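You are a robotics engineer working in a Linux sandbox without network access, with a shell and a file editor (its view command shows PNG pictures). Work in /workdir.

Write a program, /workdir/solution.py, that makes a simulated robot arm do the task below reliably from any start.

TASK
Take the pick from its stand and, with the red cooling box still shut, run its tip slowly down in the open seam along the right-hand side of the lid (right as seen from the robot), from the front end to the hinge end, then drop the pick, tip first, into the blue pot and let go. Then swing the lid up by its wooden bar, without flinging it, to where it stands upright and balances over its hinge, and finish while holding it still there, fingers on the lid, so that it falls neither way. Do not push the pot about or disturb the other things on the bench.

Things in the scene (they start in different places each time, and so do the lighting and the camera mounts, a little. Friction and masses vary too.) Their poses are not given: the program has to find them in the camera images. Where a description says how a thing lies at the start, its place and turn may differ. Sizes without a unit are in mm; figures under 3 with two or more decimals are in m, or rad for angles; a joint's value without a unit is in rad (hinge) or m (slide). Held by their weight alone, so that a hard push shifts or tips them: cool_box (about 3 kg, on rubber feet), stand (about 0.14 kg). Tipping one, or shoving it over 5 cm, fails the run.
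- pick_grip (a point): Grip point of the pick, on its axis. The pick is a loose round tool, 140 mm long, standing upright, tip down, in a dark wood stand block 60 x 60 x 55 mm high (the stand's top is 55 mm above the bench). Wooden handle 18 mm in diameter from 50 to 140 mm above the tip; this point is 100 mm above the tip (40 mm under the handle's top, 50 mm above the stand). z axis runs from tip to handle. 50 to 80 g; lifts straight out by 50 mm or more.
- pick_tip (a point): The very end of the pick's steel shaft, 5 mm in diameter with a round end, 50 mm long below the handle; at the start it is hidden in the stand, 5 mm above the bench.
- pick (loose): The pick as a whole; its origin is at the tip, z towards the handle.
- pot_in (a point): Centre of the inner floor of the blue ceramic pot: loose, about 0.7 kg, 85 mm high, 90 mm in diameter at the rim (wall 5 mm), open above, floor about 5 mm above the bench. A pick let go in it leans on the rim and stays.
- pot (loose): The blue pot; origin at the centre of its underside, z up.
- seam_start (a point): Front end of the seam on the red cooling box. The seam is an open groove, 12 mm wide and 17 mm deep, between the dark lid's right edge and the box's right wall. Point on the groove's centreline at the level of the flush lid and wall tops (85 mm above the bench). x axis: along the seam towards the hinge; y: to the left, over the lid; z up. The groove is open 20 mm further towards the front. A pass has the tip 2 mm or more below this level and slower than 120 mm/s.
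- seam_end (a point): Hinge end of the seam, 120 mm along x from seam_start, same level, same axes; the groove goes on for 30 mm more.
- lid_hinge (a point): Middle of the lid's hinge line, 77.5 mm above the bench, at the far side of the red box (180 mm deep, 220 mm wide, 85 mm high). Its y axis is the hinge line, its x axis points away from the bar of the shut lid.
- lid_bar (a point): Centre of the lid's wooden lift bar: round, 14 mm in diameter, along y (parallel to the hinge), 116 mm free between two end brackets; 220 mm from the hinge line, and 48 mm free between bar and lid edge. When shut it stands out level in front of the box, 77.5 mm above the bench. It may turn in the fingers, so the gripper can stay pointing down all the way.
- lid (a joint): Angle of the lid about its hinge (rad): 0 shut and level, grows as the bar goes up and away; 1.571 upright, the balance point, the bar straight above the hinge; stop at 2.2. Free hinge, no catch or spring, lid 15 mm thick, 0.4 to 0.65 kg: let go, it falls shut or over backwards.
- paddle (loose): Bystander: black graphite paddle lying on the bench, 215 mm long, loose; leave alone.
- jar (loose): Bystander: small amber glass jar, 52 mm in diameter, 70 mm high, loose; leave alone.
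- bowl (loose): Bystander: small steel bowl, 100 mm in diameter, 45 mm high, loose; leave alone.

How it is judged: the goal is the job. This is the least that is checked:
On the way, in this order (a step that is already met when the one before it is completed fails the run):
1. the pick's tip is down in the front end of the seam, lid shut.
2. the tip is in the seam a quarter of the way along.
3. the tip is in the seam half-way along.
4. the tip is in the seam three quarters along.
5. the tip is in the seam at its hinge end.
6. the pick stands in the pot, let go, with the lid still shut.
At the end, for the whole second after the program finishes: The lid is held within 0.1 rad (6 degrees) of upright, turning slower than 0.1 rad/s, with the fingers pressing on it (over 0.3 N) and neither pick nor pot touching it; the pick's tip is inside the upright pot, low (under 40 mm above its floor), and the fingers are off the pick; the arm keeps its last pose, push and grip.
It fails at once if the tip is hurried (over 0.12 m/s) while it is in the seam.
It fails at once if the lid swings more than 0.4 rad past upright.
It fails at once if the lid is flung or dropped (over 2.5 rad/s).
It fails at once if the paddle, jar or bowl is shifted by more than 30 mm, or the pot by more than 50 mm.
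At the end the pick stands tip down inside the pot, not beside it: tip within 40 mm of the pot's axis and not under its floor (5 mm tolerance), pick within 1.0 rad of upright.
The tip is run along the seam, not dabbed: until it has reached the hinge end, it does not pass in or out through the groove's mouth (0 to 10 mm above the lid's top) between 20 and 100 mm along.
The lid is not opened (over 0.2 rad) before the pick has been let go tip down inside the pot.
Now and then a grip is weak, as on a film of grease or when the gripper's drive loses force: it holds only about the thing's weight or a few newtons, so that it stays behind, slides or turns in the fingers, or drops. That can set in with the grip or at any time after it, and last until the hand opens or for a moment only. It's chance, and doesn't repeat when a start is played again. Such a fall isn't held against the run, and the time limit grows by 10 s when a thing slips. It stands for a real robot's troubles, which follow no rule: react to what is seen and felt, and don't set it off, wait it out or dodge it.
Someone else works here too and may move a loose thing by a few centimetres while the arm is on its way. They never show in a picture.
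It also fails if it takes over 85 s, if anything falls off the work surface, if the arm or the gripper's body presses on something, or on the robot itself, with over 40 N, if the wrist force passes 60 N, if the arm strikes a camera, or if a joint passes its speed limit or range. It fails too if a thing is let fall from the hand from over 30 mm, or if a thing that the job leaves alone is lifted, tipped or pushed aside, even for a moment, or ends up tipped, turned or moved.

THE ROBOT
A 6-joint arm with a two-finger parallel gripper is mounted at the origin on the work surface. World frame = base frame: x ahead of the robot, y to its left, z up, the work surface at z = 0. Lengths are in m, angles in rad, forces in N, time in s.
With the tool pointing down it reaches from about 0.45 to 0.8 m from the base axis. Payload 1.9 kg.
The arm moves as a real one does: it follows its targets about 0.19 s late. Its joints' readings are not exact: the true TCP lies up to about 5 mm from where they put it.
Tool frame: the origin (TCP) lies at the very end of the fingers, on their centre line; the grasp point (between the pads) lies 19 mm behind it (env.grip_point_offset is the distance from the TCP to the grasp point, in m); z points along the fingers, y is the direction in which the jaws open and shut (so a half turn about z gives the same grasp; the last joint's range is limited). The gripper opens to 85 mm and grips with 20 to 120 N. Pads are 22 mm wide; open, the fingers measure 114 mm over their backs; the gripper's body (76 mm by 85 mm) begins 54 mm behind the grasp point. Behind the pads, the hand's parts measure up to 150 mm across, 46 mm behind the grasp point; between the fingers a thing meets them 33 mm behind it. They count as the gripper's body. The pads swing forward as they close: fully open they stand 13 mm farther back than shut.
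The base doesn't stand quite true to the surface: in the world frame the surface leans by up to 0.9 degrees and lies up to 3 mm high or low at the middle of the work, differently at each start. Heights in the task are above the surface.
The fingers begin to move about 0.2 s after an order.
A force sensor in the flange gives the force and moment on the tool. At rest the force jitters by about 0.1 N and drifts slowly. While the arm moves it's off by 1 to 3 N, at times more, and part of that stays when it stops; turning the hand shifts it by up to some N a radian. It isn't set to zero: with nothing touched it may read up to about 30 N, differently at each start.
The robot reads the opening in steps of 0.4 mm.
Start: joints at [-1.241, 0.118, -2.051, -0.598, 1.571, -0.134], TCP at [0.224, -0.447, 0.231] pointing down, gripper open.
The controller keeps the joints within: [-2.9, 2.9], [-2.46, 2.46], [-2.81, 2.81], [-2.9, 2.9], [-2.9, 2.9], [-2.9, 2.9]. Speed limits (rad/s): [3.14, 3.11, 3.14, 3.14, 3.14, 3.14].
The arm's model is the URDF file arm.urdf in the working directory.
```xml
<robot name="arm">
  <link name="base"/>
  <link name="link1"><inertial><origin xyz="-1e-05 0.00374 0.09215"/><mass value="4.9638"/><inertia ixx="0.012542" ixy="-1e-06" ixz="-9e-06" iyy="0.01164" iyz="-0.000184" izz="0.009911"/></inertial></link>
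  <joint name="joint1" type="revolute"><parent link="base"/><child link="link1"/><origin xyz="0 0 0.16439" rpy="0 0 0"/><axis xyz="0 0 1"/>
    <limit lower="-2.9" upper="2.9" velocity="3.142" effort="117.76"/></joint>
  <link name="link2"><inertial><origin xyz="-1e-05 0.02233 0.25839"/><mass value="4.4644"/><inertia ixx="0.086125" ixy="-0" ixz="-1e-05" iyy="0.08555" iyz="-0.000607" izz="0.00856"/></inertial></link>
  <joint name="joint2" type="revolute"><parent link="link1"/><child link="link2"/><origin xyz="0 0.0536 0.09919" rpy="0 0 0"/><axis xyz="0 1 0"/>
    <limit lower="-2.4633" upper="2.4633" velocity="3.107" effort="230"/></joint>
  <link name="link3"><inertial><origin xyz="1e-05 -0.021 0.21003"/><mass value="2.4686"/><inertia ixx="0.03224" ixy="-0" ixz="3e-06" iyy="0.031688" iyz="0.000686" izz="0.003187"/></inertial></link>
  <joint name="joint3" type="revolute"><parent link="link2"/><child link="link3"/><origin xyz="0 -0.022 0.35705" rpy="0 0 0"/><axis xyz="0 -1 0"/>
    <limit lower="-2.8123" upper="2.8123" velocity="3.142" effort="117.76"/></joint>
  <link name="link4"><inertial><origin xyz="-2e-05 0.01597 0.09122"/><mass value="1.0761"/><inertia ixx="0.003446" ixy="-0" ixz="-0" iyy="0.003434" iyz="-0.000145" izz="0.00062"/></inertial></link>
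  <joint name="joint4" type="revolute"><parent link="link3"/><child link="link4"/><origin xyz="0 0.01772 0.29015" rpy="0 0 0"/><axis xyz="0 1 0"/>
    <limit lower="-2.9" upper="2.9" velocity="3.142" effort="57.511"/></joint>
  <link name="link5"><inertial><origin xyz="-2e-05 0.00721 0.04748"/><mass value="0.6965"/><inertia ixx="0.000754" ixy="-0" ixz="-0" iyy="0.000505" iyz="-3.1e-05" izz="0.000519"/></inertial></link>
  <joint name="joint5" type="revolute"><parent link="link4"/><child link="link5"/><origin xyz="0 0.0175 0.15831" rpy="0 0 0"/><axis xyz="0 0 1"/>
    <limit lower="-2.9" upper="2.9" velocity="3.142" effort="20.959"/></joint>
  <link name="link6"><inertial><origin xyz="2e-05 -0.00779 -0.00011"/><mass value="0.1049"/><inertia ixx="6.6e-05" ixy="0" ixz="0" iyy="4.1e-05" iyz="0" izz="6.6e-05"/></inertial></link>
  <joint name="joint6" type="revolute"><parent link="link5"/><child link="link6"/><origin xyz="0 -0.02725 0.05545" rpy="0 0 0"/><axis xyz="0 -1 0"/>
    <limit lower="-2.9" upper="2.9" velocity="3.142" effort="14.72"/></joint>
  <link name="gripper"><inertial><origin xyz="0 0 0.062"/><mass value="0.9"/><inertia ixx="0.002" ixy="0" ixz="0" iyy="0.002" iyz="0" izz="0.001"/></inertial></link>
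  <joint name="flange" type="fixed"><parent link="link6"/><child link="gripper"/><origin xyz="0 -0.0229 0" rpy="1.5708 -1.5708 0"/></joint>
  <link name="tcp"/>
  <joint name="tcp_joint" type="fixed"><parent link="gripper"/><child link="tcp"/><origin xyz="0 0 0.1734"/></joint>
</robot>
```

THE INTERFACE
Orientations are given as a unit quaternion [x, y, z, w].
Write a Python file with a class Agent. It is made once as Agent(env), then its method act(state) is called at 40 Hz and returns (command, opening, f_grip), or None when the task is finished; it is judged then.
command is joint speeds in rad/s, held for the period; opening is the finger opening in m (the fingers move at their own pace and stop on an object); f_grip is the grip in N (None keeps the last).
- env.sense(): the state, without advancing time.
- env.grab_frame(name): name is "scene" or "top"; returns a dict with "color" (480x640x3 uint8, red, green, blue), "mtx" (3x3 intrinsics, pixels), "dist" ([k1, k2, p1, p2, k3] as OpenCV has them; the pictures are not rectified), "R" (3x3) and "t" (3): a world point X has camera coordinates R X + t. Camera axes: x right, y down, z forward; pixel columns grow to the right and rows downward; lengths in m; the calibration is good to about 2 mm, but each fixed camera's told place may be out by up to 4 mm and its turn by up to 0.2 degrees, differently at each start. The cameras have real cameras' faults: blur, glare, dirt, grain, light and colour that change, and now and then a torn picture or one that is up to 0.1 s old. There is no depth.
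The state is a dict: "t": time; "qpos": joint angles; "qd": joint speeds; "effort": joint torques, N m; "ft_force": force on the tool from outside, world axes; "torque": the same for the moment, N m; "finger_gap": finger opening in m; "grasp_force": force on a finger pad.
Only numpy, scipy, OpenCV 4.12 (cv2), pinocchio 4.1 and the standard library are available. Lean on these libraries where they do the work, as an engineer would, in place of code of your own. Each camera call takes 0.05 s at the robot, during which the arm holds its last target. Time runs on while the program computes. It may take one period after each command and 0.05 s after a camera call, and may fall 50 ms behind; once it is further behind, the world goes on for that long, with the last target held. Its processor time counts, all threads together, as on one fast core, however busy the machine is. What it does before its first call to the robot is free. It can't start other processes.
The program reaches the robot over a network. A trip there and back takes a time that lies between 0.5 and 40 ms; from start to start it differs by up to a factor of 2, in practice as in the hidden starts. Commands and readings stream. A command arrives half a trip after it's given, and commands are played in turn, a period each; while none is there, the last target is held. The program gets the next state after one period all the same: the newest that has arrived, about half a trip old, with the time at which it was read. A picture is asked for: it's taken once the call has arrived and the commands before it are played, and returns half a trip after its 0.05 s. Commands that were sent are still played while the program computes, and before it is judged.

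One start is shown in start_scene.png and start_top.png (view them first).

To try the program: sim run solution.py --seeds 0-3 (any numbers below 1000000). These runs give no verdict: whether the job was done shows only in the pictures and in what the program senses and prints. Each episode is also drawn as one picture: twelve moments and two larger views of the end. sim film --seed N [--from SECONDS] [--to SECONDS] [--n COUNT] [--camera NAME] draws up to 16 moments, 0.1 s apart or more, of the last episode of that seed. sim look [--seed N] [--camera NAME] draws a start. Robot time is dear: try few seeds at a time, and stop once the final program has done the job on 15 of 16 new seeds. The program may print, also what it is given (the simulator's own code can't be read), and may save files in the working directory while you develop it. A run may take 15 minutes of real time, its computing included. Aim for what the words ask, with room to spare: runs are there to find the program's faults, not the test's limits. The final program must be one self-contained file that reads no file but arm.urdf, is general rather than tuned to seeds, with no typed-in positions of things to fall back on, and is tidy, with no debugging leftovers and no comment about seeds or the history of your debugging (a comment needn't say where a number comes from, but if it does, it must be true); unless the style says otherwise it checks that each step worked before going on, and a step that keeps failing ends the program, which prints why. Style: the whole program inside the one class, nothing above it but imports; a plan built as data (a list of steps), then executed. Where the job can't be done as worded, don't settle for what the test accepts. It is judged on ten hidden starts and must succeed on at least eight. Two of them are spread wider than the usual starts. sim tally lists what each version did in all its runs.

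View /workdir/start_scene.png

View /workdir/start_top.png

```bash
cd /workdir; ls -la; sim --help; sim run --help; sim look --help; sim film --help; cat arm.urdf; nproc; python -V
```

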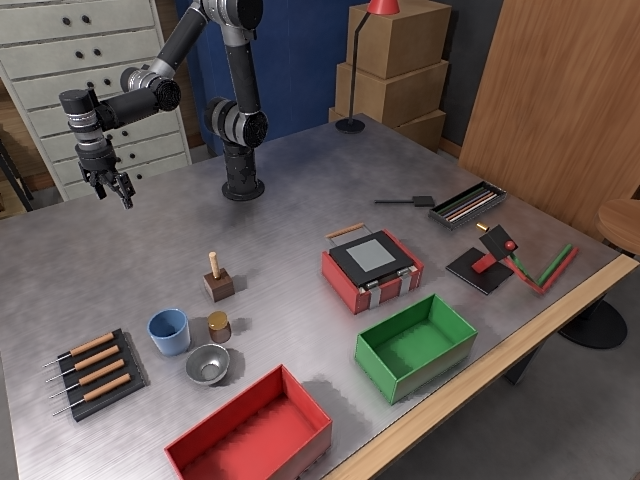

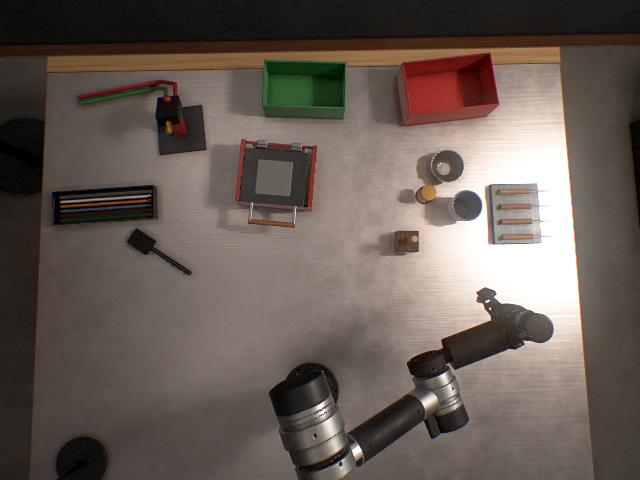

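```text
total 828
drwxr-xr-x  3 agent agent   4096 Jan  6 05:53 .
drwxr-xr-x 23 root  root    4096 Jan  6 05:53 ..
-rw-r--r--  1 agent agent   3038 Jan  1  1970 arm.urdf
drwxr-xr-x  2 agent agent   4096 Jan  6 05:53 pics
-rw-r--r--  1 agent agent 396124 Jan  1  1970 start_scene.png
-rw-r--r--  1 agent agent 432451 Jan  1  1970 start_top.png
usage: sim [-h] {run,look,film,tally} ...

positional arguments:
  {run,look,film,tally}

options:
  -h, --help            show this help message and exit
usage: sim run [-h] [--seeds SEEDS] [--film] program

positional arguments:
  program

options:
  -h, --help     show this help message and exit
  --seeds SEEDS
  --film
usage: sim look [-h] [--seed SEED] [--camera CAMERA]

options:
  -h, --help       show this help message and exit
  --seed SEED
  --camera CAMERA
usage: sim film [-h] [--seed SEED] [--from START] [--to STOP] [--n N]
                [--camera CAMERA]

options:
  -h, --help       show this help message and exit
  --seed SEED
  --from START
  --to STOP
  --n N
  --camera CAMERA
<robot name="arm">
  <link name="base"/>
  <link name="link1"><inertial><origin xyz="-1e-05 0.00374 0.09215"/><mass value="4.9638"/><inertia ixx="0.012542" ixy="-1e-06" ixz="-9e-06" iyy="0.01164" iyz="-0.000184" izz="0.009911"/></inertial></link>
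  <joint name="joint1" type="revolute"><parent link="base"/><child link="link1"/><origin xyz="0 0 0.16439" rpy="0 0 0"/><axis xyz="0 0 1"/>
    <limit lower="-2.9" upper="2.9" velocity="3.142" effort="117.76"/></joint>
  <link name="link2"><inertial><origin xyz="-1e-05 0.02233 0.25839"/><mass value="4.4644"/><inertia ixx="0.086125" ixy="-0" ixz="-1e-05" iyy="0.08555" iyz="-0.000607" izz="0.00856"/></inertial></link>
  <joint name="joint2" type="revolute"><parent link="link1"/><child link="link2"/><origin xyz="0 0.0536 0.09919" rpy="0 0 0"/><axis xyz="0 1 0"/>
    <limit lower="-2.4633" upper="2.4633" velocity="3.107" effort="230"/></joint>
  <link name="link3"><inertial><origin xyz="1e-05 -0.021 0.21003"/><mass value="2.4686"/><inertia ixx="0.03224" ixy="-0" ixz="3e-06" iyy="0.031688" iyz="0.000686" izz="0.003187"/></inertial></link>
  <joint name="joint3" type="revolute"><parent link="link2"/><child link="link3"/><origin xyz="0 -0.022 0.35705" rpy="0 0 0"/><axis xyz="0 -1 0"/>
    <limit lower="-2.8123" upper="2.8123" velocity="3.142" effort="117.76"/></joint>
  <link name="link4"><inertial><origin xyz="-2e-05 0.01597 0.09122"/><mass value="1.0761"/><inertia ixx="0.003446" ixy="-0" ixz="-0" iyy="0.003434" iyz="-0.000145" izz="0.00062"/></inertial></link>
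  <joint name="joint4" type="revolute"><parent link="link3"/><child link="link4"/><origin xyz="0 0.01772 0.29015" rpy="0 0 0"/><axis xyz="0 1 0"/>
    <limit lower="-2.9" upper="2.9" velocity="3.142" effort="57.511"/></joint>
  <link name="link5"><inertial><origin xyz="-2e-05 0.00721 0.04748"/><mass value="0.6965"/><inertia ixx="0.000754" ixy="-0" ixz="-0" iyy="0.000505" iyz="-3.1e-05" izz="0.000519"/></inertial></link>
  <joint name="joint5" type="revolute"><parent link="link4"/><child link="link5"/><origin xyz="0 0.0175 0.15831" rpy="0 0 0"/><axis xyz="0 0 1"/>
    <limit lower="-2.9" upper="2.9" velocity="3.142" effort="20.959"/></joint>
  <link name="link6"><inertial><origin xyz="2e-05 -0.00779 -0.00011"/><mass value="0.1049"/><inertia ixx="6.6e-05" ixy="0" ixz="0" iyy="4.1e-05" iyz="0" izz="6.6e-05"/></inertial></link>
  <joint name="joint6" type="revolute"><parent link="link5"/><child link="link6"/><origin xyz="0 -0.02725 0.05545" rpy="0 0 0"/><axis xyz="0 -1 0"/>
    <limit lower="-2.9" upper="2.9" velocity="3.142" effort="14.72"/></joint>
  <link name="gripper"><inertial><origin xyz="0 0 0.062"/><mass value="0.9"/><inertia ixx="0.002" ixy="0" ixz="0" iyy="0.002" iyz="0" izz="0.001"/></inertial></link>
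  <joint name="flange" type="fixed"><parent link="link6"/><child link="gripper"/><origin xyz="0 -0.0229 0" rpy="1.5708 -1.5708 0"/></joint>
  <link name="tcp"/>
  <joint name="tcp_joint" type="fixed"><parent link="gripper"/><child link="tcp"/><origin xyz="0 0 0.1734"/></joint>
</robot>4
Python 3.13.15
```

```bash
cd /workdir; mkdir -p dev data; cat > dev/grab.py <<'E'
import numpy as np, pickle, os, time
class Agent:
    def __init__(s, env):
        s.env=env
        st=env.sense()
        fr={n:[env.grab_frame(n) for _ in range(4)] for n in ("scene","top")}
        k=len(os.listdir('data'))
        pickle.dump((st,fr),open(f'data/g{k}.pkl','wb'))
        print(k,st,[a for a in dir(env) if a[0]!='_'],env.grip_point_offset)
        if k<2:
          for n in fr: print({a:b for a,b in fr[n][0].items() if a!='color'})
    def act(s,st): return None
E
time sim run dev/grab.py --seeds 0-1; ls data pics; sim look --seed 3; sim tally
```

```text
seed 0: ran (1.84 s)
  peaks (forces smoothed over 0.04 s; joint_speed as a share of its limit): {'wrist_N': 0.02, 'joint_speed': 0.0}
  printed:
    1 {'t': 0.0, 'qpos': array([-1.24102445,  0.11818727, -2.05133534, -0.59754926,  1.57080063,
           -0.13407334]), 'qd': array([ 0.00032159, -0.0005236 , -0.00076882, -0.00076263, -0.00122012,
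           -0.0002414 ]), 'effort': array([-6.81721037e-02, -1.84711833e+01,  1.51672570e+01, -4.41731225e+00,
           -7.96726969e-03,  1.00047026e-02]), 'ft_force': array([  5.02629069,   9.6271849 , -16.12340702]), 'torque': array([ 0.29791442, -0.0215832 ,  0.08141259]), 'grasp_force': 0.0, 'finger_gap': 0.085323} ['Unreachable', 'grab_frame', 'grip_point_offset', 'sense'] 0.0187
    {'mtx': array([[409.8,   0. , 316.8],
           [  0. , 409.8, 245.8],
           [  0. ,   0. ,   1. ]]), 'dist': array([0.05, 0.  , 0.  , 0.  , 0.  ]), 'R': array([[ 0.55163984,  0.83400349,  0.01147495],
           [ 0.56990284, -0.36683753, -0.73528292],
           [-0.60901908,  0.41215096, -0.67766316]]), 't': array([-0.24170174, -0.23778622,  1.56104766])}
    {'mtx': array([[489.59,   0.  , 316.41],
           [  0.  , 489.59, 217.19],
           [  0.  ,   0.  ,   1.  ]]), 'dist': array([0., 0., 0., 0., 0.]), 'R': array([[ 0.01245927, -0.99989117, -0.0079003 ],
           [-0.99258251, -0.01141187, -0.12103605],
           [ 0.12093272,  0.00934972, -0.99261667]]), 't': array([-0.04292951,  0.51172962,  1.42631795])}
seed 1: ran (1.8 s)
  peaks (forces smoothed over 0.04 s; joint_speed as a share of its limit): {'wrist_N': 0.02, 'joint_speed': 0.0}
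  printed:
    0 {'t': 0.0, 'qpos': array([-1.24100288,  0.11821948, -2.05138153, -0.59758347,  1.57080692,
           -0.13398271]), 'qd': array([-0.0003267 ,  0.00027355, -0.00135758,  0.00024262,  0.00149865,
            0.00126505]), 'effort': array([ 2.37862833e-01, -2.51878363e+01,  1.51399020e+01, -4.40960177e+00,
            3.26520668e-02,  2.32115152e-02]), 'ft_force': array([ 1.42443463, -9.2016514 , -4.15828002]), 'torque': array([0.03386217, 0.01332533, 0.00252518]), 'grasp_force': 0.0, 'finger_gap': 0.085323} ['Unreachable', 'grab_frame', 'grip_point_offset', 'sense'] 0.0187
    {'mtx': array([[409.8,   0. , 316.8],
           [  0. , 409.8, 245.8],
           [  0. ,   0. ,   1. ]]), 'dist': array([0.05, 0.  , 0.  , 0.  , 0.  ]), 'R': array([[ 0.56968574,  0.82156644, -0.02206224],
           [ 0.56517801, -0.41110926, -0.71523632],
           [-0.59668415,  0.39499085, -0.69853436]]), 't': array([-0.2605494 , -0.261401  ,  1.53756591])}
    {'mtx': array([[489.59,   0.  , 316.41],
           [  0.  , 489.59, 217.19],
           [  0.  ,   0.  ,   1.  ]]), 'dist': array([0., 0., 0., 0., 0.]), 'R': array([[ 0.01444938, -0.99963465,  0.02284241],
           [-0.99355857, -0.01692197, -0.11204921],
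           [ 0.11239481, -0.02107623, -0.99344008]]), 't': array([-0.05545003,  0.51657446,  1.41019751])}
2 run
data:
g0.pkl
g1.pkl

pics:
picture: /workdir/pics/look_1.png
version 1, dev/grab.py: 2 runs, on seeds 0-1; peak wrist force 0 N, highest fall 0 mm, largest shift of a thing to be left alone 0 mm
The program as it stands hasn't run.

real	0m24.303s
user	0m0.073s
sys	0m0.008s
```

```bash
cd /workdir; mv data/g1.pkl data/s0.pkl; mv data/g0.pkl data/s1.pkl; cat > dev/grab.py <<'E'
import numpy as np, pickle, os, time
class Agent:
    def __init__(s, env):
        st=env.sense()
        fr={n:[env.grab_frame(n) for _ in range(4)] for n in ("scene","top")}
        k=int(abs(fr['top'][0]['t'][0])*1e7)
        pickle.dump((st,fr),open(f'data/g{k}.pkl','wb'))
        print('KEY',k)
    def act(s,st): return None
E
cat > dev/ren.py <<'E'
import sys,re,os
s=None
for l in sys.stdin:
    print(l,end='')
    m=re.match(r'seed (\d+)',l)
    if m: s=m[1]
    m=re.search(r'KEY (\d+)',l)
    if m and os.path.exists(f'data/g{m[1]}.pkl'): os.rename(f'data/g{m[1]}.pkl',f'data/{sys.argv[1]}{s}.pkl')
E
time sim run dev/grab.py --seeds 2-19 | python dev/ren.py s | tail -5; ls data
cat > dev/mont.py <<'E'
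import pickle,cv2,numpy as np,sys
for cam in('top','scene'):
  for part in (0,1):
    ims=[]
    for i in range(part*9,part*9+9):
        st,fr=pickle.load(open(f'data/s{i}.pkl','rb'))
        im=fr[cam][0]['color'][:,:,::-1].copy(); cv2.putText(im,str(i),(10,30),0,1,(0,255,255),2); ims.append(im)
    cv2.imwrite(f'pics/m_{cam}{part}.png',np.vstack([np.hstack(ims[k*3:k*3+3]) for k in range(3)]))
E
python dev/mont.py
```

View /workdir/pics/m_top0.png

View /workdir/pics/m_scene0.png

```text
seed 19: ran (1.82 s)
  peaks (forces smoothed over 0.04 s; joint_speed as a share of its limit): {'wrist_N': 0.02, 'joint_speed': 0.0}
  printed:
    KEY 447043
18 run
s0.pkl
s1.pkl
s10.pkl
s11.pkl
s12.pkl
s13.pkl
s14.pkl
s15.pkl
s16.pkl
s17.pkl
s18.pkl
s19.pkl
s2.pkl
s3.pkl
s4.pkl
s5.pkl
s6.pkl
s7.pkl
s8.pkl
s9.pkl

real	2m13.068s
user	0m0.144s
sys	0m0.055s
```

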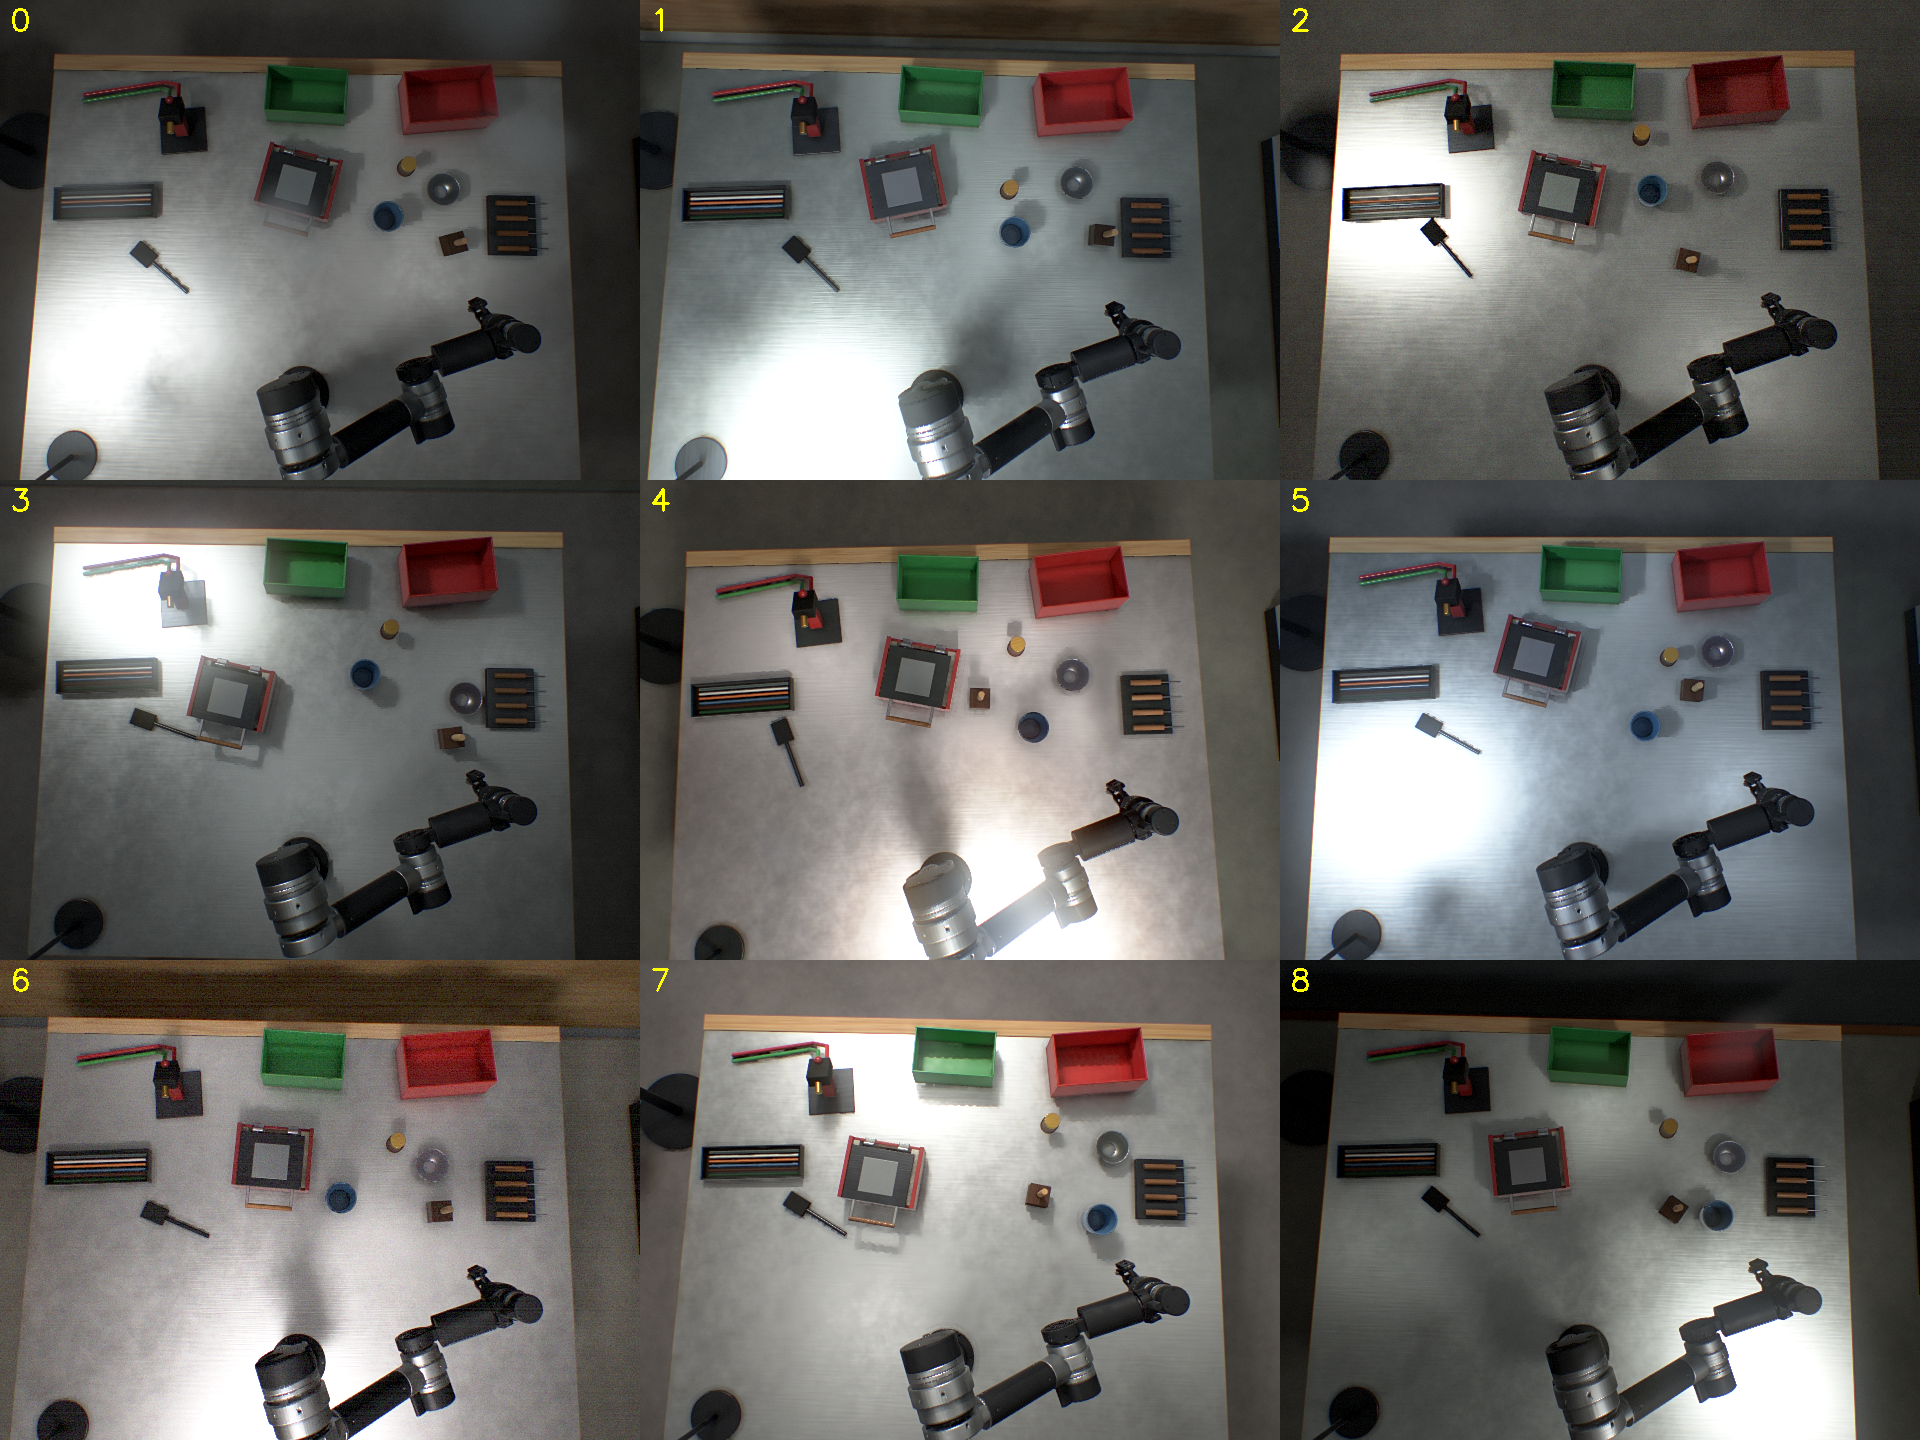

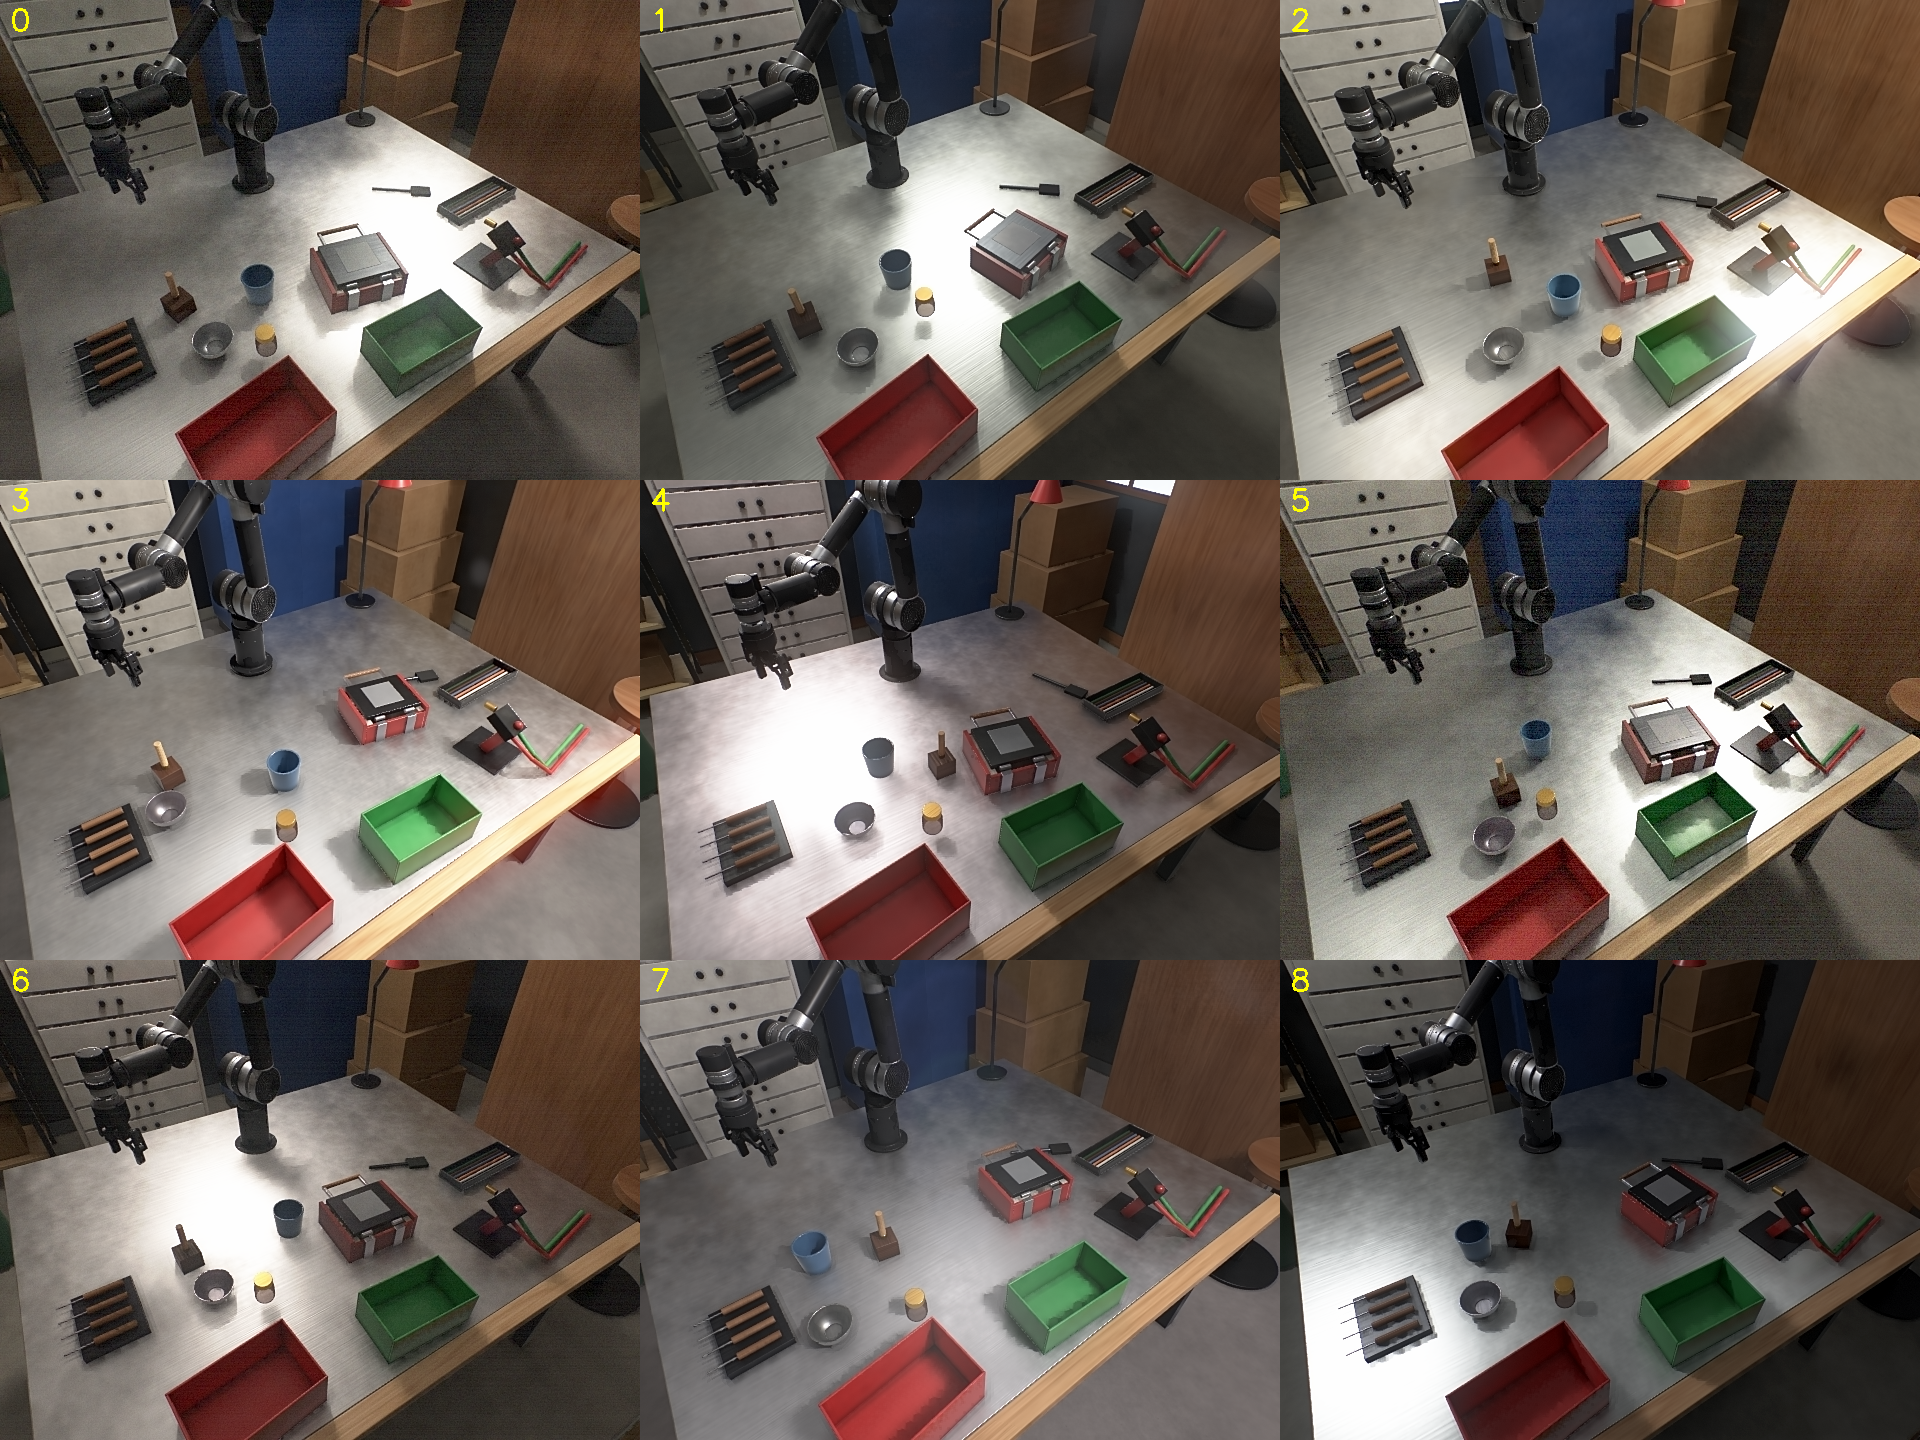

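```bash
cd /workdir; cat > dev/common.py <<'E'
import pickle,cv2,numpy as np
def load(i):
    st,fr=pickle.load(open(f'/workdir/data/s{i}.pkl','rb'))
    out={}
    for c in fr:
        f=dict(fr[c][0]); f['color']=np.mean([x['color'] for x in fr[c]],0).astype(np.float32); out[c]=f
    return out
def proj(f,P):
    P=np.asarray(P,float); c=P@f['R'].T+f['t']; x=c[...,:2]/c[...,2:]; r2=(x**2).sum(-1,keepdims=True)
    x=x*(1+f['dist'][0]*r2); return x*np.diag(f['mtx'])[:2]+f['mtx'][:2,2]
E
cat > dev/z.py <<'E'
from common import *
rows=[]
for i,(a,b) in {6:((272,200),(367,255)),7:((243,215),(385,220)),2:((285,195),(365,260))}.items():
    F=load(i); r=[]
    for c,p in (('top',a),('scene',b)):
        im=F[c]['color'][p[1]-55:p[1]+55,p[0]-60:p[0]+60,::-1]
        r.append(cv2.resize(np.clip(im*1.3,0,255).astype('u1'),None,fx=6,fy=6,interpolation=cv2.INTER_CUBIC))
    rows.append(np.hstack(r))
    print([ -F[c]['R'].T@F[c]['t'] for c in F])
cv2.imwrite('/workdir/pics/z.png',np.vstack(rows))
E
cd dev; python z.py
```

View /workdir/pics/z.png

View /workdir/pics/m_top1.png

View /workdir/pics/m_scene1.png

```text
[array([ 1.23042209, -0.49766825,  0.88619319]), array([ 0.34849507, -0.03786333,  1.45946211])]
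[array([ 1.18700946, -0.52563647,  0.86530109]), array([ 0.31390315, -0.05550205,  1.46550482])]
[array([ 1.19015241, -0.50617638,  0.88026552]), array([ 0.3296376 , -0.06102863,  1.45597106])]
```

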